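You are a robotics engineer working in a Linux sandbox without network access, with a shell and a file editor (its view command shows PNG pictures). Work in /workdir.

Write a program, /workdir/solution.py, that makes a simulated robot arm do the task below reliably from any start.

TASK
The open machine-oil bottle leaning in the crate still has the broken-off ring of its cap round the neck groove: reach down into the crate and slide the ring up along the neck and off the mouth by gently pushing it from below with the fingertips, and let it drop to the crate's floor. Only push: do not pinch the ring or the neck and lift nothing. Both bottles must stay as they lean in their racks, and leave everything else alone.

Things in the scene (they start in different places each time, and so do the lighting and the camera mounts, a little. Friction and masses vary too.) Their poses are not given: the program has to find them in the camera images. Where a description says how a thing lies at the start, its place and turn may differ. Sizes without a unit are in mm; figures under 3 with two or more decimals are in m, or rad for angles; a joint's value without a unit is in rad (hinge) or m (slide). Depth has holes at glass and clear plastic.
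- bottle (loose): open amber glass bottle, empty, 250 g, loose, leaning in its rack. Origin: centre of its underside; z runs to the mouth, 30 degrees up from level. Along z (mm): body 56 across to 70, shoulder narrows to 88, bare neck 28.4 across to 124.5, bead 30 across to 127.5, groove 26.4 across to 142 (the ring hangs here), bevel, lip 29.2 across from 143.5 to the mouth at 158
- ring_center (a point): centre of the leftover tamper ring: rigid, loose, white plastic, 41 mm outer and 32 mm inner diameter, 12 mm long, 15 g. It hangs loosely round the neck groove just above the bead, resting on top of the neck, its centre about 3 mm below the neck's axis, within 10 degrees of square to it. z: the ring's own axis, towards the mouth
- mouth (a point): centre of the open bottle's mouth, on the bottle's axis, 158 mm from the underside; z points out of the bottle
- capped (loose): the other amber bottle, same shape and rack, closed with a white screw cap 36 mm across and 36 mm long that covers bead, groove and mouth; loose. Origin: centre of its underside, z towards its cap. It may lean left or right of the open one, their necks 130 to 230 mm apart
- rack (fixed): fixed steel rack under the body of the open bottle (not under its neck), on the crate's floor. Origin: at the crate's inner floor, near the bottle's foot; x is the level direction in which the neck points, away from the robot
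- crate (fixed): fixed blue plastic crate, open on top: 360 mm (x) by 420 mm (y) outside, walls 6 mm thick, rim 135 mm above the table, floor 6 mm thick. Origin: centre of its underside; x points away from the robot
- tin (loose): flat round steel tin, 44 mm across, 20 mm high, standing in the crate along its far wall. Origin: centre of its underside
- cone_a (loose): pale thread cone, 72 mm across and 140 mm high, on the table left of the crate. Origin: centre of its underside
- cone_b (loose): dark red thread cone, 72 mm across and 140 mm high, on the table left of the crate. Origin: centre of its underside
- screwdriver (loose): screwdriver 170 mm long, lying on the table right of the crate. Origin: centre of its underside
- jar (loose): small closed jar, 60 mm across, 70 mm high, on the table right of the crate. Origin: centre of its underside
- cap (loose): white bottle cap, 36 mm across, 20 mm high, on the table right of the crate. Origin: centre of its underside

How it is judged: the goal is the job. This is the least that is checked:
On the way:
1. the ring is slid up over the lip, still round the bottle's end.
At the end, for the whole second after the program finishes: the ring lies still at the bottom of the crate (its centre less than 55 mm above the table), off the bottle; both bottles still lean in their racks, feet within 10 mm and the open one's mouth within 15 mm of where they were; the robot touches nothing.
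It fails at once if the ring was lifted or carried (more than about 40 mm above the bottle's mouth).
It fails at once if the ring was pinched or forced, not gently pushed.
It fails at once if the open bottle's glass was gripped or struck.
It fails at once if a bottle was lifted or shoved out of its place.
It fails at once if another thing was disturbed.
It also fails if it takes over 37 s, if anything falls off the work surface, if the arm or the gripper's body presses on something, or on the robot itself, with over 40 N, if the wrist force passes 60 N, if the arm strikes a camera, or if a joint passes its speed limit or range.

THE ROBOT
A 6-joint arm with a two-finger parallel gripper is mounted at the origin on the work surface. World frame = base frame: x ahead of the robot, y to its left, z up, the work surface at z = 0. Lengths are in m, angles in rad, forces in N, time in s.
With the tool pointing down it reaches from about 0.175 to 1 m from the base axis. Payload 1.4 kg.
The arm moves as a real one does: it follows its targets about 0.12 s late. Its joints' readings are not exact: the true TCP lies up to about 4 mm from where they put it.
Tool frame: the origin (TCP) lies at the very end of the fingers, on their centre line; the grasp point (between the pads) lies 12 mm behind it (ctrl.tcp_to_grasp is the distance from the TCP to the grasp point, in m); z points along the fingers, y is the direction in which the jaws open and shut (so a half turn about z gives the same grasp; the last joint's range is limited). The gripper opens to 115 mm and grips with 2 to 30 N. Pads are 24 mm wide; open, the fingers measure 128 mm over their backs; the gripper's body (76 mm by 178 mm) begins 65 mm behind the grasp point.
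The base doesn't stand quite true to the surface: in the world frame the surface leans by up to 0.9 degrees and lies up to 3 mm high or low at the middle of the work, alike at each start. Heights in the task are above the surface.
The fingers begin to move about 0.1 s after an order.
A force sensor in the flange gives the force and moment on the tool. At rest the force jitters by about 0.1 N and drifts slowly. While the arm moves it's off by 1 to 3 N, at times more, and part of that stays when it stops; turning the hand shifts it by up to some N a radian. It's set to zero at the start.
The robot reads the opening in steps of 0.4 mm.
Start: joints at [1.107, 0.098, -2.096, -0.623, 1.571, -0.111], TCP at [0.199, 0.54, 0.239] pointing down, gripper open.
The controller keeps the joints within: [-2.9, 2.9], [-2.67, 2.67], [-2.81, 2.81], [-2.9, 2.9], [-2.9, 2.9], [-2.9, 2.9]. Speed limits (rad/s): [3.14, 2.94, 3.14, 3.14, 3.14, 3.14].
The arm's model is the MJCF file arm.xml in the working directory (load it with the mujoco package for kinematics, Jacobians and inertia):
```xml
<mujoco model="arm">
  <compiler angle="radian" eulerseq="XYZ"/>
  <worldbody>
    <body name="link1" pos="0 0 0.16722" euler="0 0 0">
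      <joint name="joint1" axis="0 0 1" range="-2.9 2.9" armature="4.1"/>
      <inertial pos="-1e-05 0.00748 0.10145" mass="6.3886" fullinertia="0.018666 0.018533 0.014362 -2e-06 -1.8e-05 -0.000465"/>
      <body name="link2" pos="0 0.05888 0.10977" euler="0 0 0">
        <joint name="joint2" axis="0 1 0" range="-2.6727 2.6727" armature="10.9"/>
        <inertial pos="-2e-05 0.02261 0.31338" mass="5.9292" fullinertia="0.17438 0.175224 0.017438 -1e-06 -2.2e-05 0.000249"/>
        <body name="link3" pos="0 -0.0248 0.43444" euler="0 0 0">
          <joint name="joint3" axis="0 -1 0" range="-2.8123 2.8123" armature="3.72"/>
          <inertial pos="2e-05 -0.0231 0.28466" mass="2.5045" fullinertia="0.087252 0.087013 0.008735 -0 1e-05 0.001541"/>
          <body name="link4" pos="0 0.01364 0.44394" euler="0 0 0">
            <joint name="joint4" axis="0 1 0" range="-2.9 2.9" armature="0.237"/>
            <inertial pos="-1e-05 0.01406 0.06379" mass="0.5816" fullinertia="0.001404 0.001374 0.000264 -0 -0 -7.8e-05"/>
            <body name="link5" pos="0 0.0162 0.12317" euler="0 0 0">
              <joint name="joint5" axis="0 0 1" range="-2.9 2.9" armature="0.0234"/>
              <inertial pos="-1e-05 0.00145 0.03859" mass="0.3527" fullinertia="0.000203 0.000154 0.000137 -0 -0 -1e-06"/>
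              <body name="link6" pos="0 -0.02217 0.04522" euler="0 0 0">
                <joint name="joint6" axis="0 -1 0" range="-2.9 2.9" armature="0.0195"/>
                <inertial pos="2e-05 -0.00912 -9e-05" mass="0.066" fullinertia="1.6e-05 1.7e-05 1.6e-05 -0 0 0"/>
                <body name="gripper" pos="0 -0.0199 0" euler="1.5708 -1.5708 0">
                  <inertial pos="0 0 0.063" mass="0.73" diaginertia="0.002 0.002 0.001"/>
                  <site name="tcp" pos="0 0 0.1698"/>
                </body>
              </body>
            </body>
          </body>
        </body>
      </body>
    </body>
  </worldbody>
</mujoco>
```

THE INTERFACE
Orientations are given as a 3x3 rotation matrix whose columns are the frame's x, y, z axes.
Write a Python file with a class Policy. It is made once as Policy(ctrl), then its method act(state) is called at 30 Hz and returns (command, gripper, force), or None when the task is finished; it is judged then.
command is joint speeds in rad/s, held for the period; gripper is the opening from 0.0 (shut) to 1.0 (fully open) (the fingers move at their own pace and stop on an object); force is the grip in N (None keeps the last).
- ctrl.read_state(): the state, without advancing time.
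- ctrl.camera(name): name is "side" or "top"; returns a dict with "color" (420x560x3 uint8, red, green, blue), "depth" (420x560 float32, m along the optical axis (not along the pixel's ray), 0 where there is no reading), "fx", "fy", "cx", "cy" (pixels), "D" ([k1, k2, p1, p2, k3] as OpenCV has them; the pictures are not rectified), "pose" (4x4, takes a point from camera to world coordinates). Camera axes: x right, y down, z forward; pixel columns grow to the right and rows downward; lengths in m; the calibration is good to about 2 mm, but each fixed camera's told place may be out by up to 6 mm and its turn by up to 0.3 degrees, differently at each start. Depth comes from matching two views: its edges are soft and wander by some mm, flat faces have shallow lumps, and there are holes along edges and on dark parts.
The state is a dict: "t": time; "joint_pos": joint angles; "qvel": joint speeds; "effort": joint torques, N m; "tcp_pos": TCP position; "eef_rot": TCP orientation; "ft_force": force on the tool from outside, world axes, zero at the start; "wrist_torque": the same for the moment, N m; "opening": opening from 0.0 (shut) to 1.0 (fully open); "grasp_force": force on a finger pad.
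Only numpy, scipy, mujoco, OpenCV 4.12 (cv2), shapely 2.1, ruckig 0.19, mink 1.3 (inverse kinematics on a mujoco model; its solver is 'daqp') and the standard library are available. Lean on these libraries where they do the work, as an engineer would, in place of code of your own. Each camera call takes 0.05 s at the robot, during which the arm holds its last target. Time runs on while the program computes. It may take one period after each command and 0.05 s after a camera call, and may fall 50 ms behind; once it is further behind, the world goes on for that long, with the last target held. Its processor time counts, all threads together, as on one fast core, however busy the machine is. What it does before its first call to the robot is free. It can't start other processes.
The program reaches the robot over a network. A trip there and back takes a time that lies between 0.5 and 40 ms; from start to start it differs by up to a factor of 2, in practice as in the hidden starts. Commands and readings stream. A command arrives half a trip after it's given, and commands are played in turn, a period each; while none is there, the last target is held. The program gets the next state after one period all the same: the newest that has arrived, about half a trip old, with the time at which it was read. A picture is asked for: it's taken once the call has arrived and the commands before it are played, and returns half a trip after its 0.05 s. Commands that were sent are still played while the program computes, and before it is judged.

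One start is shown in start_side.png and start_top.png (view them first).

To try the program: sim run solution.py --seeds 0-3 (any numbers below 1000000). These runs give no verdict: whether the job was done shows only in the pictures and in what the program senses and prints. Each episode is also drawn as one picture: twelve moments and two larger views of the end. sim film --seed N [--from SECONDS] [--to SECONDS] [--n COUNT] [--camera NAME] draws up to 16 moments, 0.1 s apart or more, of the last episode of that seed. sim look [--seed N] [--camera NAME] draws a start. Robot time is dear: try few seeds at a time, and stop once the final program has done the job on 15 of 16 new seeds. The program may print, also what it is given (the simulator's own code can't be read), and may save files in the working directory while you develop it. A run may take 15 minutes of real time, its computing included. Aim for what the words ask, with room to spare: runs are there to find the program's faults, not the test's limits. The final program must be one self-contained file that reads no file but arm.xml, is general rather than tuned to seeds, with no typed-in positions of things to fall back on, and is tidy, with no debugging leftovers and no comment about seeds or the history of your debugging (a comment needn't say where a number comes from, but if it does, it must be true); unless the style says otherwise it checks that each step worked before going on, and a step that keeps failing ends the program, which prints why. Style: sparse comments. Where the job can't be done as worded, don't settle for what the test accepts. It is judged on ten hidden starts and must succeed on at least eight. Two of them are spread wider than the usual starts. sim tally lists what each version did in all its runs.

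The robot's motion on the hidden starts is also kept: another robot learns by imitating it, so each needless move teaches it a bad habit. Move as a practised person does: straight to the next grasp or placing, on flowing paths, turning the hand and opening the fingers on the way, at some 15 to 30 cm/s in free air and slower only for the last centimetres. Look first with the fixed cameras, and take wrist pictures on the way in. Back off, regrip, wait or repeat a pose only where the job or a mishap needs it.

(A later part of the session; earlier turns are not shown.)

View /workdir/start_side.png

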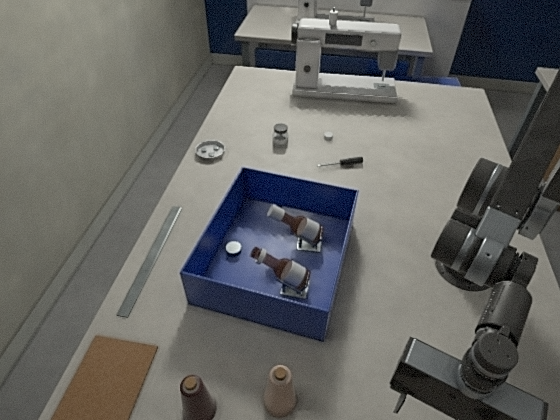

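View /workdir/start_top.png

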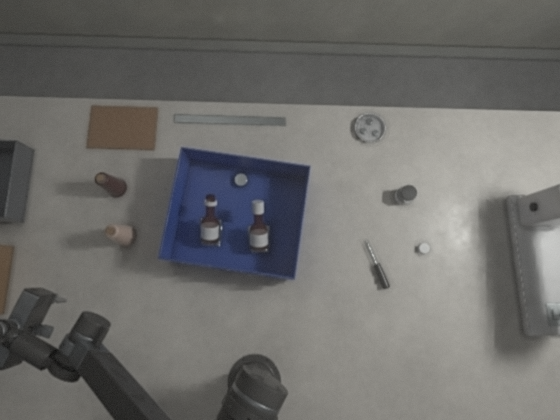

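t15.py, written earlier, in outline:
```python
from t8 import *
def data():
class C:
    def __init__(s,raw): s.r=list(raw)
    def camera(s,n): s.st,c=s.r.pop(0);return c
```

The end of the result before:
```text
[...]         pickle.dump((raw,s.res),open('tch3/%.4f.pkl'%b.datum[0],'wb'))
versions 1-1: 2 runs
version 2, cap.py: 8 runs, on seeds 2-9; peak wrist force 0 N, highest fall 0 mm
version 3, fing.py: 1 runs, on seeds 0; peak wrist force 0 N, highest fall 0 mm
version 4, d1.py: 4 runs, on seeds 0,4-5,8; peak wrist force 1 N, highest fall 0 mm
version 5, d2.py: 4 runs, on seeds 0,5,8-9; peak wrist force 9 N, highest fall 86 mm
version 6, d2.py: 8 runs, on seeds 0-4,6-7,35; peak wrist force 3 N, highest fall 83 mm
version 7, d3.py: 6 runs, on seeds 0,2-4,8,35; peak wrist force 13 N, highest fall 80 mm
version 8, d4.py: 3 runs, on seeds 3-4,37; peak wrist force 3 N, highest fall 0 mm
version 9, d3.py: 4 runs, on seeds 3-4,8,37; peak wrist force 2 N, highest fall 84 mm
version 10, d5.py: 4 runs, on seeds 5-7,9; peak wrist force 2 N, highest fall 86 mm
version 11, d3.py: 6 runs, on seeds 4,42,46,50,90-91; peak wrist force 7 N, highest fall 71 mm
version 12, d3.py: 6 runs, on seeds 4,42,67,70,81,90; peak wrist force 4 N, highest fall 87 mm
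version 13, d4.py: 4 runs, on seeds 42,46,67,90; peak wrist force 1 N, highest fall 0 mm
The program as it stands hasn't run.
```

```bash
cd /workdir && python t15.py; grep -n "def hand_shift_by_outline" -A32 sol_v0.py; cat t8.py | head -30
```

```text
tch/0.4989.pkl [0.5 0.2] 7.0 [ 0.01 -1.36   nan] [ 1.33 -0.33] [ 1.33 -0.33] [ 1.9  -1.74] [ 1.9  -1.74] miss 1.2 [-2.25  3.51 -4.11]
tch/0.5216.pkl [0.52 0.13] 19.0 [-0.25 -0.1    nan] [-0.58 -2.34] [-0.58 -2.34] [-1.02  3.54] [-1.02  3.54] miss 1.2 [-2.62 -3.7   7.95]
tch/0.5721.pkl [0.57 0.23] -18.0 [0.88 0.59  nan] [0.18 0.09] [0.18 0.09] [-0.16  0.45] [-0.16  0.45] miss 0.6 [-0.55 -0.29  1.18]
tch2/0.5016.pkl [ 0.5  -0.22] -11.0 [-0.41   nan   nan] [-0.46 -1.06] [-0.21 -0.91] [0.34 1.8 ] [0.35 2.08] miss 0.9 [-4.48 -0.92  2.99]
tch2/0.5089.pkl [ 0.51 -0.2 ] -24.0 [-0.68   nan  0.58] [-0.15 -2.06] [-0.32 -2.14] [-2.58  2.67] [-2.48  2.53] miss 2.2 [-0.78 -9.45  5.58]
tch2/0.5331.pkl [ 0.53 -0.11] 13.0 [ 0.71 -0.48 -0.33] [-3.1   2.13] [-3.21  1.94] [0.45 0.7 ] [0.24 0.44] miss 1.3 [-2.93  0.59  1.44]
tch2/0.5564.pkl [0.55 0.02] -22.0 [ 0.69 -0.59  0.52] [0.2 1.3] [0.36 1.5 ] [-0.02  1.52] [-0.07  1.81] miss 0.8 [-3.43  1.49  5.52]
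tch2/0.5804.pkl [0.58 0.07] -9.0 [-0.1  -1.85 -1.32] [0.89 0.97] [0.76 0.87] [0.94 1.38] [0.59 0.82] miss 2.4 [-3.   -3.5  -1.72]
tch2/0.5880.pkl [ 0.59 -0.22] -5.0 [0.22 1.2  0.58] [ 1.41 -0.09] [ 1.35 -0.04] [ 0.72 -0.99] [ 0.38 -0.61] miss 1.1 [ 1.25 -2.88 -5.95]
tch2/0.6130.pkl [0.61 0.03] -2.0 [ 0.09 -1.02 -0.4 ] [0.69 1.07] [0.62 1.01] [-1.01  0.86] [-0.51  0.77] miss 2.6 [ 0.72 -1.41  2.95]
tch2/0.6182.pkl [0.62 0.04] 24.0 [-0.9  -0.45  0.55] [0.15 0.16] [0.15 0.18] [1.61 1.86] [1.72 1.87] miss 0.6 [-6.72 -1.42  2.31]
tch3/0.5107.pkl [ 0.51 -0.18] 14.0 [2.62 2.38 0.84] [ 0.45 -0.39] [ 0.27 -0.25] [-0.59 -0.09] [-0.47 -0.2 ] miss 0.8 [ 3.75 -3.67 -0.81]
tch3/0.5295.pkl [0.53 0.08] 4.0 [-1.38 -2.55 -0.14] [ 1.3 -0.2] [ 1.5  -0.17] [0.62 0.37] [0.67 0.53] miss 0.3 [ 1.13 -5.6  -4.01]
tch3/0.5560.pkl [ 0.56 -0.06] -10.0 [-0.49 -3.34 -1.49] [-0.94 -0.45] [-0.97 -0.43] [1.89 0.14] [ 1.91 -0.16] miss 1.0 [-4.28  2.73 -1.46]
tch3/0.6525.pkl [ 0.65 -0.12] 11.0 [0.15 1.73 2.02] [ 0.68 -0.09] [ 0.79 -0.03] [-1.    0.08] [-1.23  0.29] miss 0.4 [ 4.25 -4.44 -0.66]
221:def hand_shift_by_outline(view, empty, state):
222-    """How far (px) the gripper's body shows from where the joints put it. The fingers mirror the crate."""
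223-    tcp, R = state["tcp_pos"], state["eef_rot"]
224-    eye, box = (view.eye - tcp) @ R / MM, HAND_BODY
225-    blue_behind, pale_behind = (cv2.blur(m.astype(np.float32), (5, 5))
226-                                for m in (empty.blue, ~empty.blue & (empty.green > 100)))
227-    backdrops = (blue_behind, view.warm), (pale_behind, -view.green)
228-    carriage = state["opening"] * STROKE / 2 + 12
229-    shift = np.zeros(2)
230-    for reach in (6, 1):
231-        edges = []
232-        for (i, j, k), a, b in itertools.product(((0, 1, 2), (0, 2, 1), (1, 2, 0)), (0, 1), (0, 1)):
233-            if ((eye[i] > box[a, i]) == a) == ((eye[j] > box[b, j]) == b):
234-                continue
235-            run = np.arange(box[0, k] + 4, box[1, k] - 3, 2.0)
236-            if k == 1:
237-                run = run[abs(abs(run) - carriage) > 18 if b else abs(run) > 40]
238-            local = np.zeros((len(run), 3))
239-            local[:, i], local[:, j], local[:, k] = box[a, i], box[b, j], run
240-            points = tcp + MM * local @ R.T
241-            out = R @ unit(local.mean(0) - box.mean(0))
242-            px = view.project(points) + shift
243-            edges += [(points[sample(behind, px) > 0.8], out, R[:, k], channel) for behind, channel in backdrops]
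244-        shift, _, share = fit_edges(view, edges, 6)
245-    return shift if share > 0.4 else None
246-
247-
248-def hand_shift_by_depth(view, state):
249-    """The same, from the depth of the body's faces."""
250-    tcp, R = state["tcp_pos"], state["eef_rot"]
251-    eye, box = (view.eye - tcp) @ R / MM, HAND_BODY
252-    corners = np.array(list(itertools.product(*(box + [[-15], [15]]).T)))
253-    local = (view.cloud(view.covering(tcp + MM * corners @ R.T)) - tcp) @ R / MM
import pickle,glob,cv2,numpy as np
src=open('solution.py').read().replace("    return x[:2], x[2], np.mean","    DBG[:]=(P + x[:2] + x[2] * lever, N, found - A @ x, cuts, strength)\n    return x[:2], x[2], np.mean");DBG=[];exec(src)
np.set_printoptions(precision=2,suppress=True,linewidth=200)
def draw(c,ctr,w=40,sc=6,extra=()):
    P,N,r,cuts,st=DBG;o=np.round(ctr).astype(int)-w
    im=cv2.resize((255*(c['color'][o[1]:o[1]+2*w,o[0]:o[0]+2*w,::-1]/255)**.7).astype('u1'),None,fx=sc,fy=sc,interpolation=cv2.INTER_CUBIC)
    for p,n,e,s in zip(P,N,r,st):
        cv2.circle(im,tuple(((p-o+.5)*sc).astype(int)),1,(0,255,0),-1)
        if s>.3:cv2.circle(im,tuple(((p+n*e-o+.5)*sc).astype(int)),1,(0,0,255),-1)
    for p in extra: cv2.circle(im,tuple(((p-o+.5)*sc).astype(int)),1,(0,255,255),-1)
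    return im
if __name__=='__main__':
  T=[]
  for f in sorted(glob.glob('tch/*')):
    raw,res=pickle.load(open(f,'rb'));print(f);V=[View(c) for _,c in raw[:4]];cr=Crate(V[0]);b0,ring=find_open_bottle(V[0],cr);b,px=fit_bottle(V[:2],b0,ring)
    fit_edges(V[0],b.edges(V[0],ring),3,b.datum);print([np.median(x).round(2) for x in np.split(DBG[2],DBG[3])]);T.append(draw(raw[0][1],px[0]+[0,5],30,8))
    st=raw[2][0];a=hand_shift_by_outline(V[2],V[0],st);print(a,[(len(x),np.median(x).round(2)) for x in np.split(DBG[2],DBG[3])])
    ex=[V[2].project(st['tcp_pos']+MM*st['eef_rot']@[12,sg*(st['opening']*57.5+3),z])+a for sg in(1,-1) for z in(0,-30,-60)]
    T.append(draw(raw[2][1],V[2].project(st['tcp_pos']-.08*st['eef_rot'][:,2]),extra=ex))
    o=np.round(V[2].project(st['tcp_pos'])).astype(int)-24;d=np.clip(128+100*np.log(raw[2][1]['color'].sum(2)/raw[0][1]['color'].sum(2))*2,0,255).astype('u1')
    im=cv2.cvtColor(cv2.resize(d[o[1]:o[1]+48,o[0]:o[0]+48],None,fx=10,fy=10,interpolation=cv2.INTER_CUBIC),cv2.COLOR_GRAY2BGR)
    for p in ex: cv2.circle(im,tuple(((p-o+.5)*10).astype(int)),2,(0,255,255),-1)
    T.append(im)
    z=V[2].depth[o[1]:o[1]+48,o[0]:o[0]+48];zz=cv2.applyColorMap(np.clip((z-1.15)/.27*255,0,255).astype('u1'),cv2.COLORMAP_JET);zz[z==0]=0;T.append(cv2.resize(zz,None,fx=10,fy=10,interpolation=0))
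  cv2.imwrite('o.png',np.vstack([np.hstack(T[i:i+4]) for i in range(0,len(T),4)]))
```

```bash
cd /workdir && cat > t16.py <<'E'
from t15 import *
def ends(view,empty,tcp,R,mode):
    eye, box = (view.eye - tcp) @ R / MM, HAND_BODY
    depth, backdrop = view.filled_depth(), empty.filled_depth()
    steps = np.arange(-9, 9.01, 0.75);out=[]
    for i, a, end in itertools.product((0, 2), (0, 1), (0, 1)):
        if ((eye[i] > box[a, i]) == a) == ((eye[1] > box[end, 1]) == end): continue
        run = np.arange(box[0, 2 - i] + 6, box[1, 2 - i] - 5, 2.0)
        local = np.zeros((len(steps), len(run), 3))
        local[..., i], local[..., 2 - i] = box[a, i], run
        local[..., 1] = box[end, 1] + (2*end-1)*steps[:, None]
        points = tcp + MM * local @ R.T;px = view.project(points)
        behind = sample(backdrop, px);gap=behind - view.distance(points)
        cov = np.clip((behind - sample(depth, px)) / gap, 0, 1)
        print('   ',i,a,end,len(run),'gap %.0f..%.0f'%(gap.min()*1e3,gap.max()*1e3),'edge',np.round(18*cov.mean(0)-9,1)[::3])
for f,raw,mid,tp,end in data():
    P=Policy(C(raw));P.survey();b,ring=P.register();p=b.datum;V=[View(c) for _,c in raw]
    st=raw[2][0];tcp,R=st['tcp_pos'],st['eef_rot']
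    o=face_offsets(V[2],tcp,R,(2,0));o[1]=end_offset(V[2],V[0],tcp+MM*R@o,R)
    print(f,'%.2f'%((mid-p)@b.left*1e3),o,V[2].eye,(V[2].eye-tcp)@R)
    ends(V[2],V[0],tcp+MM*R@o,R,0)
E
python t16.py
```

```text
tch/0.4989.pkl 0.01 [ 1.25  4.07 -0.99] [ 0.35 -0.03  1.4 ] [ 0.61  0.21 -1.13]
    0 0 1 31 gap 186..239 edge [-1.9 -0.2  0.3  0.9  1.5  1.6  1.5  1.4  1.7  1.7  1.8]
    0 1 0 31 gap 104..258 edge [1.6 1.5 1.5 1.7 1.9 2.3 2.4 2.8 3.  2.8 2.3]
    2 0 0 16 gap 119..252 edge [0.2 1.3 1.  1.6 1.2 1.6]
    2 1 1 16 gap 185..207 edge [2.3 2.8 2.7 2.1 2.1 2.3]
tch/0.5216.pkl -0.25 [5.67 0.66 4.2 ] [ 0.33 -0.04  1.41] [ 0.56  0.09 -1.18]
    0 0 1 31 gap 183..232 edge [-0.7  0.4  1.3  2.   2.4  2.6  2.8  2.9  3.3  3.4  3.2]
    0 1 0 31 gap 90..236 edge [-0.5 -0.3 -0.   0.6  1.3  2.4  3.5  4.2  4.4  4.2  3.6]
    2 0 0 16 gap 121..231 edge [ 0.2  0.8  0.9  1.3  0.6 -0.1]
    2 1 1 16 gap 180..205 edge [ 2.4  1.3  1.1  0.3 -0.1 -0.9]
tch/0.5721.pkl 0.88 [-1.65 -0.23  2.43] [ 0.33 -0.02  1.39] [ 0.62  0.32 -1.12]
    0 0 1 31 gap 176..236 edge [-0.8 -0.1  0.2  0.5  0.7  0.2  0.3  0.3  0.2  0.1  0.6]
    0 1 0 31 gap 89..274 edge [0.4 0.7 0.8 0.8 1.  1.4 2.  2.8 3.4 4.  4. ]
    2 0 0 16 gap 210..270 edge [-1.1  2.4  2.2  1.5  1.1  0.1]
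    2 1 1 16 gap 178..204 edge [1.8 2.5 2.7 3.5 3.6 3.7]
tch2/0.5016.pkl -0.41 [ 3.94 -2.17 -1.47] [ 0.33 -0.05  1.38] [ 0.58 -0.14 -1.13]
    0 0 0 31 gap 183..234 edge [-1.6  0.7  1.9  2.6  2.9  2.7  2.2  2.   1.8  2.2  2.6]
    0 1 1 31 gap 126..240 edge [2.6 2.6 2.4 2.7 3.2 3.1 2.5 2.2 2.4 2.3 0.6]
    2 0 1 16 gap 117..235 edge [-0.3  0.1  0.3  0.7  1.1  1.4]
    2 1 0 16 gap 180..210 edge [ 2.7  2.3  1.7  0.8 -0.2 -0.3]
tch2/0.5089.pkl -0.68 [ 6.54 -3.18 -1.16] [ 0.33 -0.02  1.41] [ 0.55 -0.09 -1.18]
    0 0 0 31 gap 187..238 edge [-1.9  1.1  1.9  1.9  1.8  1.9  1.8  1.6  1.7  1.7  1.9]
    0 1 1 31 gap 121..254 edge [ 0.5  0.6  0.6  1.1  1.7  1.9  2.   1.9  1.4  0.7 -0.5]
    2 0 1 16 gap 169..258 edge [1.5 2.1 2.5 3.  2.5 1.8]
    2 1 0 16 gap 182..205 edge [2.4 2.3 2.  2.  1.7 1.2]
tch2/0.5331.pkl 0.71 [-6.14 -9.78  3.07] [ 0.32 -0.03  1.4 ] [ 0.6  -0.11 -1.14]
    0 0 0 31 gap 182..231 edge [-4.7 -1.7  0.1  0.7  0.8  0.7  1.   1.6  1.7  2.   2.3]
    0 1 1 31 gap 101..245 edge [ 2.4  2.7  2.6  2.7  2.5  2.1  1.1  0.3 -0.8 -2.6 -4.9]
    2 0 1 16 gap 127..245 edge [3.2 2.  1.7 1.8 1.9 1.1]
    2 1 0 16 gap 183..207 edge [2.7 3.  2.9 2.7 1.4 0.9]
tch2/0.5564.pkl 0.69 [-5.3   1.42  2.48] [ 0.32 -0.05  1.4 ] [ 0.6   0.15 -1.15]
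    0 0 1 31 gap 177..231 edge [-0.2  0.9  1.4  1.7  1.8  1.9  2.   2.1  2.   1.9  1.6]
    0 1 0 31 gap 211..260 edge [2.4 2.5 2.4 2.2 2.  2.  1.8 2.  1.6 1.2 1.1]
    2 0 0 16 gap 207..262 edge [-1.   1.5  2.   2.   1.6  1.8]
    2 1 1 16 gap 175..198 edge [ 1.8  2.1  2.3  2.3  2.  -0.6]
tch2/0.5804.pkl -0.10 [-1.64  3.13 -1.79] [ 0.35 -0.05  1.39] [ 0.58  0.15 -1.15]
    0 0 1 31 gap 181..235 edge [0.6 2.7 3.7 3.9 3.7 3.7 3.7 3.5 3.2 3.  3.2]
    0 1 0 31 gap 110..248 edge [2.  1.9 2.5 2.7 3.1 3.1 3.4 3.6 3.8 3.5 2.6]
    2 0 0 16 gap 122..257 edge [3.5 2.6 1.7 2.8 3.1 2.8]
    2 1 1 16 gap 177..203 edge [3.5 3.6 3.  1.6 1.5 1.1]
tch2/0.5880.pkl 0.22 [0.13 4.24 1.26] [ 0.34 -0.03  1.41] [ 0.54 -0.17 -1.19]
    0 0 0 31 gap 182..238 edge [1.5 3.3 3.5 3.6 3.5 3.5 3.3 3.1 2.8 2.5 2.3]
    0 1 1 31 gap 96..265 edge [ 1.9  2.6  3.2  3.4  3.6  3.7  3.5  3.2  2.8  1.9 -0. ]
    2 0 1 16 gap 123..269 edge [1.  1.4 1.1 1.3 1.5 1.4]
    2 1 0 16 gap 184..209 edge [1.7 1.4 1.5 1.2 0.2 0.3]
tch2/0.6130.pkl 0.09 [-3.11  2.14 -0.39] [ 0.31 -0.04  1.39] [ 0.5   0.09 -1.19]
    0 1 0 31 gap 214..267 edge [1.1 1.6 1.9 1.7 1.6 1.6 1.7 1.7 1.3 1.4 0.6]
    0 1 1 31 gap 212..262 edge [1.2 1.2 1.4 1.5 1.4 1.6 1.7 2.2 2.7 2.6 0.8]
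    2 0 0 16 gap 243..264 edge [-1.9  1.5  2.4  2.4  1.7  0.9]
    2 0 1 16 gap 238..262 edge [-0.4  1.   1.8  1.9  1.3  1.3]
tch2/0.6182.pkl -0.90 [ 1.16  0.08 -3.77] [ 0.34 -0.04  1.38] [ 0.51 -0.03 -1.18]
    0 1 0 31 gap 213..261 edge [1.  1.4 1.6 1.9 1.8 2.  2.3 2.5 2.6 2.7 2.5]
    0 1 1 31 gap 210..271 edge [ 0.7  0.8  1.   1.3  1.7  1.7  1.5  0.9  0.3 -1.  -3. ]
    2 0 0 16 gap 239..265 edge [0.6 2.1 1.9 1.9 1.6 1. ]
    2 0 1 16 gap 231..267 edge [3.1 3.6 3.6 3.2 2.5 1.9]
tch3/0.5107.pkl 2.62 [ 1.61  1.23 -1.  ] [ 0.33 -0.02  1.39] [ 0.63 -0.2  -1.1 ]
    0 0 0 31 gap 193..244 edge [-0.8  0.4  0.6  0.5  0.2  0.1  0.3  0.1 -0.1 -0.6 -0.9]
    0 1 1 31 gap 96..277 edge [ 1.3  1.1  0.7  0.2 -0.4 -0.9 -0.6 -0.1  0.8  1.  -1.2]
    2 0 1 16 gap 190..280 edge [-1.2 -1.  -0.6 -0.   0.5  1.1]
    2 1 0 16 gap 190..212 edge [-0.6  0.3  0.5 -0.1 -0.6 -0.3]
tch3/0.5295.pkl -1.38 [ 0.72  3.86 -0.7 ] [ 0.35 -0.06  1.4 ] [ 0.59  0.12 -1.14]
    0 0 1 31 gap 195..245 edge [-3.5 -2.3 -2.5 -2.1 -1.4 -0.6  0.1  0.7  1.3  2.1  2.5]
    0 1 0 31 gap 139..264 edge [ 0.2  0.6  0.9  1.   1.   1.1  1.1  1.   0.7  0.4 -0.3]
    2 0 0 16 gap 169..265 edge [-0.1  0.3  0.4  0.5  0.8  1.6]
    2 1 1 16 gap 187..214 edge [ 3.4  3.6  3.1  1.3  0.1 -0.5]
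tch3/0.5560.pkl -0.49 [ 2.21 -2.79 -2.38] [ 0.34 -0.04  1.39] [ 0.57  0.03 -1.14]
    0 1 0 31 gap 218..271 edge [2.2 2.7 2.9 2.9 2.7 2.3 2.2 2.1 2.2 1.9 1.1]
    0 1 1 31 gap 213..272 edge [ 3.2  3.2  2.9  2.4  1.9  1.2  0.9  1.   1.6  1.7 -0. ]
    2 0 0 16 gap 249..273 edge [2.5 2.5 2.4 3.  2.4 2.5]
    2 0 1 16 gap 243..270 edge [1.7 2.7 3.1 3.8 3.7 3. ]
tch3/0.6525.pkl 0.15 [-0.45  2.13  0.65] [ 0.34 -0.03  1.4 ] [ 0.51 -0.15 -1.2 ]
    0 0 0 31 gap 189..244 edge [-1.8  0.5  1.   1.2  1.1  1.2  1.   0.8  0.9  1.1  1.1]
    0 1 1 31 gap 114..251 edge [0.5 1.2 1.7 2.2 2.5 2.6 2.5 2.5 2.4 1.8 0.5]
    2 0 1 16 gap 132..270 edge [-0.5 -0.1  0.  -0.2  0.2 -0.4]
    2 1 0 16 gap 187..215 edge [ 1.7  1.1  1.1  1.4  0.9 -0.5]
```

```bash
cd /workdir && cat > t17.py <<'E'
from t15 import *
def col(view,c,e,tcp,R,dbg=None):
    eye, box = (view.eye - tcp) @ R / MM, HAND_BODY
    steps = np.arange(-8, 8.01, 0.5);out=[[],[]];ims=[]
    for i, a, end in itertools.product((0, 2), (0, 1), (0, 1)):
        if ((eye[i] > box[a, i]) == a) == ((eye[1] > box[end, 1]) == end): continue
        run = np.arange(box[0, 2 - i] + 6, box[1, 2 - i] - 5, 2.0)
        local = np.zeros((len(steps), len(run), 3))
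        local[..., i], local[..., 2 - i] = box[a, i], run
        local[..., 1] = box[end, 1] + (2*end-1)*steps[:, None]
        px = view.project(tcp + MM * local @ R.T)
        I=np.dstack([sample(c[...,k].astype('f4'),px) for k in range(3)]);B=np.dstack([sample(e[...,k].astype('f4'),px) for k in range(3)])
        ims.append(np.vstack([np.pad(x,((1,1),(0,32-len(run)),(0,0))) for x in (I,B)]))
        F=np.median(I[:6].mean(0),0);O=I[-6:].mean(0);d=F-O;w=(d*d).sum(1)
        al=np.clip(((I-O)*d).sum(2)/(w+1e-6),-.2,1.2)[3:-3]
        pos=al.sum(0)*.5-6.75;w=np.minimum(w,60**2)
        out[end].append((pos,w));
        if dbg: print('  ',i,a,end,F.round(),np.round(pos[::3],1),np.sqrt(w[::3]).round())
    return out,np.hstack(ims)
if __name__=='__main__':
  T=[]
  for f,raw,mid,tp,end in data():
    P=Policy(C(raw));P.survey();b,ring=P.register();p=b.datum;V=[View(c) for _,c in raw]
    st=raw[2][0];tcp,R=st['tcp_pos'],st['eef_rot']
    o=face_offsets(V[2],tcp,R,(2,0));o[1]=end_offset(V[2],V[0],tcp+MM*R@o,R)
    out,im=col(V[2],raw[2][1]['color'],raw[0][1]['color'],tcp+MM*R@o,R,1);T.append(im)
    m=[np.average(np.hstack([x[0] for x in q]),weights=np.hstack([x[1] for x in q])) for q in out]
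    print(f,'%.2f'%((mid-p)@b.left*1e3),np.round(m,2),'%.2f'%((m[1]-m[0])/2))
  cv2.imwrite('o.png',cv2.resize((255*(np.vstack([np.hstack(T[i:i+3]) for i in range(0,15,3)])/255)**.7).astype('u1')[...,::-1],None,fx=3,fy=3))
E
python t17.py
```

View /workdir/o.png

```text
   0 0 1 [71. 73. 78.] [ 0.6  1.6  0.8  0.8  1.9  1.1  1.8  1.3  1.5  0.6 -0.3] [50. 44. 36. 33. 34. 28. 30. 29. 30. 29. 28.]
   0 1 0 [37. 38. 43.] [ 3.   5.   6.1  4.3  1.6 -1.2 -1.4 -0.8 -1.  -2.1 -2. ] [60. 53. 34. 20. 17. 14. 15. 21. 22. 23. 24.]
   2 0 0 [51. 52. 56.] [9.1 8.4 7.9 7.  5.9 3.8] [ 8. 21. 35. 43. 48. 48.]
   2 1 1 [43. 45. 53.] [-6.8 -5.5 -5.3 -4.2 -3.4 -1.7] [50. 53. 55. 55. 55. 58.]
tch/0.4989.pkl 0.01 [ 4.46 -2.06] -3.26
   0 0 1 [66. 67. 71.] [-2.2 -0.6 -0.4  0.3  0.2  0.3  0.4  1.   1.1  1.2  0.6] [23. 24. 25. 25. 26. 24. 25. 25. 26. 24. 23.]
   0 1 0 [68. 67. 72.] [4.6 5.3 5.2 5.3 5.  4.7 4.9 5.8 6.1 6.2 6.4] [60. 60. 60. 60. 60. 60. 60. 60. 60. 48. 40.]
   2 0 0 [79. 80. 82.] [ 0.8  0.2 -3.2 -6.3  7.7  6.7] [60. 60. 41. 13. 41. 60.]
   2 1 1 [49. 50. 56.] [-3.  -0.2 -0.6  0.1  0.2 -1.3] [25. 28. 35. 41. 46. 49.]
tch/0.5216.pkl -0.25 [ 4.46 -0.02] -2.24
   0 0 1 [54. 57. 65.] [-0.4 -0.4  0.7  1.6  2.   1.8  1.9  1.7  1.6  2.1  1.4] [43. 46. 49. 51. 53. 56. 57. 57. 55. 56. 59.]
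   0 1 0 [40. 41. 46.] [-0.8  0.   0.1  0.1 -0.7 -0.7  0.7  2.6  4.4  4.4  1.2] [60. 60. 60. 60. 60. 60. 60. 60. 60. 60. 41.]
   2 0 0 [97. 99. 98.] [1.7 2.5 1.8 1.8 2.  1.8] [60. 60. 60. 60. 60. 60.]
   2 1 1 [44. 46. 55.] [-0.5 -0.2 -0.2  0.2  3.   2.1] [60. 60. 60. 50. 41. 32.]
tch/0.5721.pkl 0.88 [1.42 1.11] -0.16
   0 0 0 [80. 82. 86.] [-0.4  1.9  3.2  3.7  3.2  2.   2.3  1.2  0.7  0.7 -0.1] [39. 36. 32. 29. 28. 28. 29. 29. 29. 30. 31.]
   0 1 1 [46. 48. 54.] [-2.1 -1.9 -2.2 -1.9 -1.  -0.5 -0.1 -0.9 -0.5 -0.6 -1.8] [20. 24. 27. 30. 32. 34. 34. 31. 31. 31. 28.]
   2 0 1 [55. 56. 60.] [-2.9 -1.8 -1.5 -0.  -0.3  0. ] [24. 22. 21. 19. 17. 19.]
   2 1 0 [47. 48. 55.] [-4.9 -3.7 -2.3 -1.6 -1.9 -1.3] [60. 60. 60. 60. 60. 60.]
tch2/0.5016.pkl -0.41 [-1.07 -1.06] 0.01
   0 0 0 [63. 64. 66.] [0.7 2.2 4.  3.4 2.2 1.4 0.9 0.8 0.2 1.3 2.8] [34. 34. 34. 34. 40. 43. 42. 40. 35. 40. 39.]
   0 1 1 [50. 51. 56.] [ 0.7  0.4  0.9  0.4  0.7  0.7  0.6  0.1  0.6  0.3 -2.3] [30. 35. 36. 31. 31. 31. 32. 31. 30. 29. 25.]
   2 0 1 [57. 58. 62.] [-1.5 -1.  -0.2  0.1 -0.6  0.1] [28. 30. 30. 32. 36. 35.]
   2 1 0 [45. 46. 51.] [ 7.2  7.3  1.2 -3.2 -0.1 -0.2] [11. 13. 15. 33. 46. 51.]
tch2/0.5089.pkl -0.68 [1.26 0.15] -0.56
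   0 0 0 [ 94.  96. 103.] [-3.4 -0.9 -0.2 -0.1  0.1 -0.3 -0.2  0.1  0.3  0.4  1.1] [35. 35. 34. 33. 33. 34. 33. 34. 32. 32. 33.]
   0 1 1 [43. 46. 52.] [-1.3 -0.7 -0.3 -0.5 -0.9 -0.6 -0.5 -1.3 -1.5 -2.5 -3.3] [21. 22. 21. 24. 20. 19. 21. 21. 21. 23. 24.]
   2 0 1 [76. 78. 82.] [-3.8 -4.2 -3.8 -3.5 -1.8 -2.8] [50. 41. 38. 40. 44. 44.]
   2 1 0 [41. 43. 49.] [-2.  -2.2 -1.2 -1.4 -0.7 -0.4] [60. 60. 60. 60. 60. 60.]
tch2/0.5331.pkl 0.71 [-0.88 -2.48] -0.80
   0 0 1 [96. 97. 97.] [ 0.4  0.6  0.8  0.9  1.2  1.5  1.3  1.1  0.8  0.4 -0.2] [60. 60. 60. 60. 60. 60. 60. 60. 60. 60. 60.]
   0 1 0 [37. 39. 45.] [ 1.5  2.2  0.4 -1.3 -1.1 -0.8 -0.6  0.  -0.4 -0.8 -1. ] [53. 43. 36. 35. 40. 49. 51. 49. 46. 44. 45.]
   2 0 0 [65. 65. 67.] [-5.7  7.3  8.6  7.6  7.6  7.9] [ 7. 23.  9. 16. 24. 11.]
   2 1 1 [43. 45. 48.] [ 5.2  5.1 -3.5 -2.2 -2.7 -6. ] [14. 13. 15. 14. 15. 16.]
tch2/0.5564.pkl 0.69 [0.39 0.78] 0.20
   0 0 1 [68. 70. 73.] [-3.2 -1.5 -3.  -2.5 -2.5 -4.2 -4.2 -4.1 -4.8 -4.1 -4.3] [31. 42. 34. 36. 36. 35. 34. 36. 31. 30. 30.]
   0 1 0 [49. 50. 54.] [ 3.   3.8  4.2  3.9  3.6  2.8  2.6  0.1 -0.8 -1.3 -3.2] [60. 60. 60. 60. 52. 42. 37. 29. 26. 27. 27.]
   2 0 0 [116. 117. 119.] [7.7 7.9 7.6 7.3 7.2 7.1] [40. 36. 44. 50. 50. 48.]
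   2 1 1 [38. 40. 48.] [-0.5  0.2  0.1 -0.2  0.3 -0.6] [34. 35. 40. 41. 44. 44.]
tch2/0.5804.pkl -0.10 [ 4.5  -1.93] -3.21
   0 0 0 [54. 57. 62.] [-1.8 -1.6 -1.9 -3.9 -4.9 -4.8 -5.4 -6.4 -7.7 -7.4 -7.8] [36. 35. 33. 29. 27. 24. 23. 24. 26. 28. 30.]
   0 1 1 [58. 58. 59.] [-0.7 -0.4 -0.1 -0.6  0.5  1.   1.1  1.3  1.7  0.6 -1.8] [59. 58. 57. 54. 52. 55. 53. 49. 48. 45. 42.]
   2 0 1 [62. 62. 61.] [3.2 2.9 2.8 2.7 2.9 2.8] [60. 60. 60. 60. 59. 58.]
   2 1 0 [60. 60. 64.] [-7.8 -7.3 -5.5 -4.1 -1.5 -1.9] [28. 31. 34. 39. 42. 44.]
tch2/0.5880.pkl 0.22 [-4.12  1.33] 2.72
   0 1 0 [67. 68. 75.] [ 0.3  0.1  0.  -0.5 -0.2  0.  -0.1 -0.5 -0.8 -1.1 -2. ] [21. 22. 23. 25. 27. 29. 32. 35. 36. 39. 43.]
   0 1 1 [70. 70. 76.] [ 0.7  0.4  0.3 -0.4 -0.1  0.4  0.1 -0.4 -0.8 -1.3 -2.5] [33. 33. 35. 33. 34. 34. 35. 35. 35. 37. 39.]
   2 0 0 [63. 64. 71.] [ 0.   1.9  2.3  0.5 -0.7 -1.3] [35. 30. 25. 20. 19. 20.]
   2 0 1 [62. 64. 70.] [2.5 2.8 3.4 3.6 2.7 2.5] [40. 40. 41. 42. 41. 41.]
tch2/0.6130.pkl 0.09 [-0.2   1.09] 0.65
   0 1 0 [47. 49. 55.] [ 0.4  2.8  2.2  1.8  1.5  0.2  0.4 -0.  -0.3 -0.6 -1.9] [22. 26. 28. 30. 33. 36. 36. 37. 38. 39. 41.]
   0 1 1 [40. 44. 57.] [-0.3  0.4  0.2 -0.1 -0.8 -0.6 -0.5 -0.2 -0.7 -1.2 -2.8] [46. 49. 53. 52. 57. 60. 60. 60. 60. 60. 60.]
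   2 0 0 [127. 129. 132.] [-2.5 -2.5 -2.7 -3.1 -3.6 -3.8] [60. 60. 60. 60. 60. 60.]
   2 0 1 [126. 128. 132.] [-2.6 -4.3 -6.2 -4.1 -2.7 -2.5] [60. 60. 60. 60. 60. 60.]
tch2/0.6182.pkl -0.90 [-1.73 -1.8 ] -0.03
   0 0 0 [47. 48. 57.] [-1.4 -0.1  0.7  0.6  1.   1.   0.5  1.5  1.4  1.3  0.9] [35. 33. 36. 35. 37. 36. 32. 33. 36. 38. 42.]
   0 1 1 [73. 72. 74.] [0.7 0.8 1.2 1.  1.2 1.7 2.  2.7 3.3 3.4 3.4] [60. 60. 60. 60. 60. 60. 60. 60. 60. 60. 31.]
   2 0 1 [75. 75. 74.] [3.6 4.  3.7 4.  4.  3.2] [60. 60. 60. 60. 60. 60.]
   2 1 0 [63. 64. 73.] [ 2.7  2.7  1.9  2.1  0.7 -0.3] [30. 30. 31. 34. 35. 39.]
tch3/0.5107.pkl 2.62 [1.02 2.54] 0.76
   0 0 1 [90. 92. 98.] [-2.7 -3.2 -4.  -3.5 -3.6 -4.4 -4.8 -3.7 -3.6 -4.2 -4.9] [60. 59. 56. 60. 60. 57. 56. 60. 60. 59. 60.]
   0 1 0 [53. 54. 59.] [-0.7  0.4  0.6  0.8  0.3  0.1  0.5  0.7  0.5 -1.2 -2.2] [20. 24. 25. 25. 26. 27. 26. 27. 27. 25. 27.]
   2 0 0 [134. 137. 139.] [-3.3 -3.3 -3.5 -3.4 -4.2 -3.5] [60. 60. 60. 60. 60. 60.]
   2 1 1 [39. 41. 51.] [-0.6 -0.4 -0.6 -1.1 -0.5 -1.2] [45. 46. 50. 52. 55. 54.]
tch3/0.5295.pkl -1.38 [-2.61 -2.99] -0.19
   0 1 0 [46. 46. 47.] [ 4.5 -0.  -0.3  1.2  2.   1.7  0.2  0.5  0.  -1.3 -3.8] [17. 17. 18. 22. 19. 16. 16. 17. 17. 17. 19.]
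   0 1 1 [45. 46. 53.] [ 0.1  0.9  0.1 -0.2 -0.3  0.2 -0.9 -0.7 -0.7 -2.1 -2.4] [34. 36. 32. 28. 24. 26. 19. 18. 18. 17. 17.]
   2 0 0 [86. 89. 95.] [-1.5 -0.6 -1.  -2.   0.1  1.2] [29. 27. 25. 34. 60. 60.]
   2 0 1 [70. 72. 77.] [-2.1 -1.7 -0.7 -1.  -0.6 -0.3] [30. 28. 28. 31. 27. 28.]
tch3/0.5560.pkl -0.49 [-0.04 -0.54] -0.25
   0 0 0 [61. 63. 66.] [-1.5 -0.7 -1.1 -1.6 -1.5 -1.6 -2.1 -3.6 -4.2 -4.8 -4.7] [39. 39. 39. 37. 40. 38. 36. 34. 33. 30. 27.]
   0 1 1 [35. 39. 47.] [ 3.2  3.4  3.2  2.8  1.6  0.1  0.3 -0.7 -1.5 -1.9 -2. ] [60. 60. 52. 41. 33. 27. 29. 27. 25. 23. 22.]
   2 0 1 [74. 77. 81.] [6.3 6.5 7.5 7.7 7.7 7.4] [17. 17. 19. 15. 16. 16.]
   2 1 0 [34. 36. 43.] [-1.   0.2  0.1 -0.  -0.1 -1.2] [41. 49. 54. 57. 60. 60.]
tch3/0.6525.pkl 0.15 [-1.07  2.59] 1.83
```

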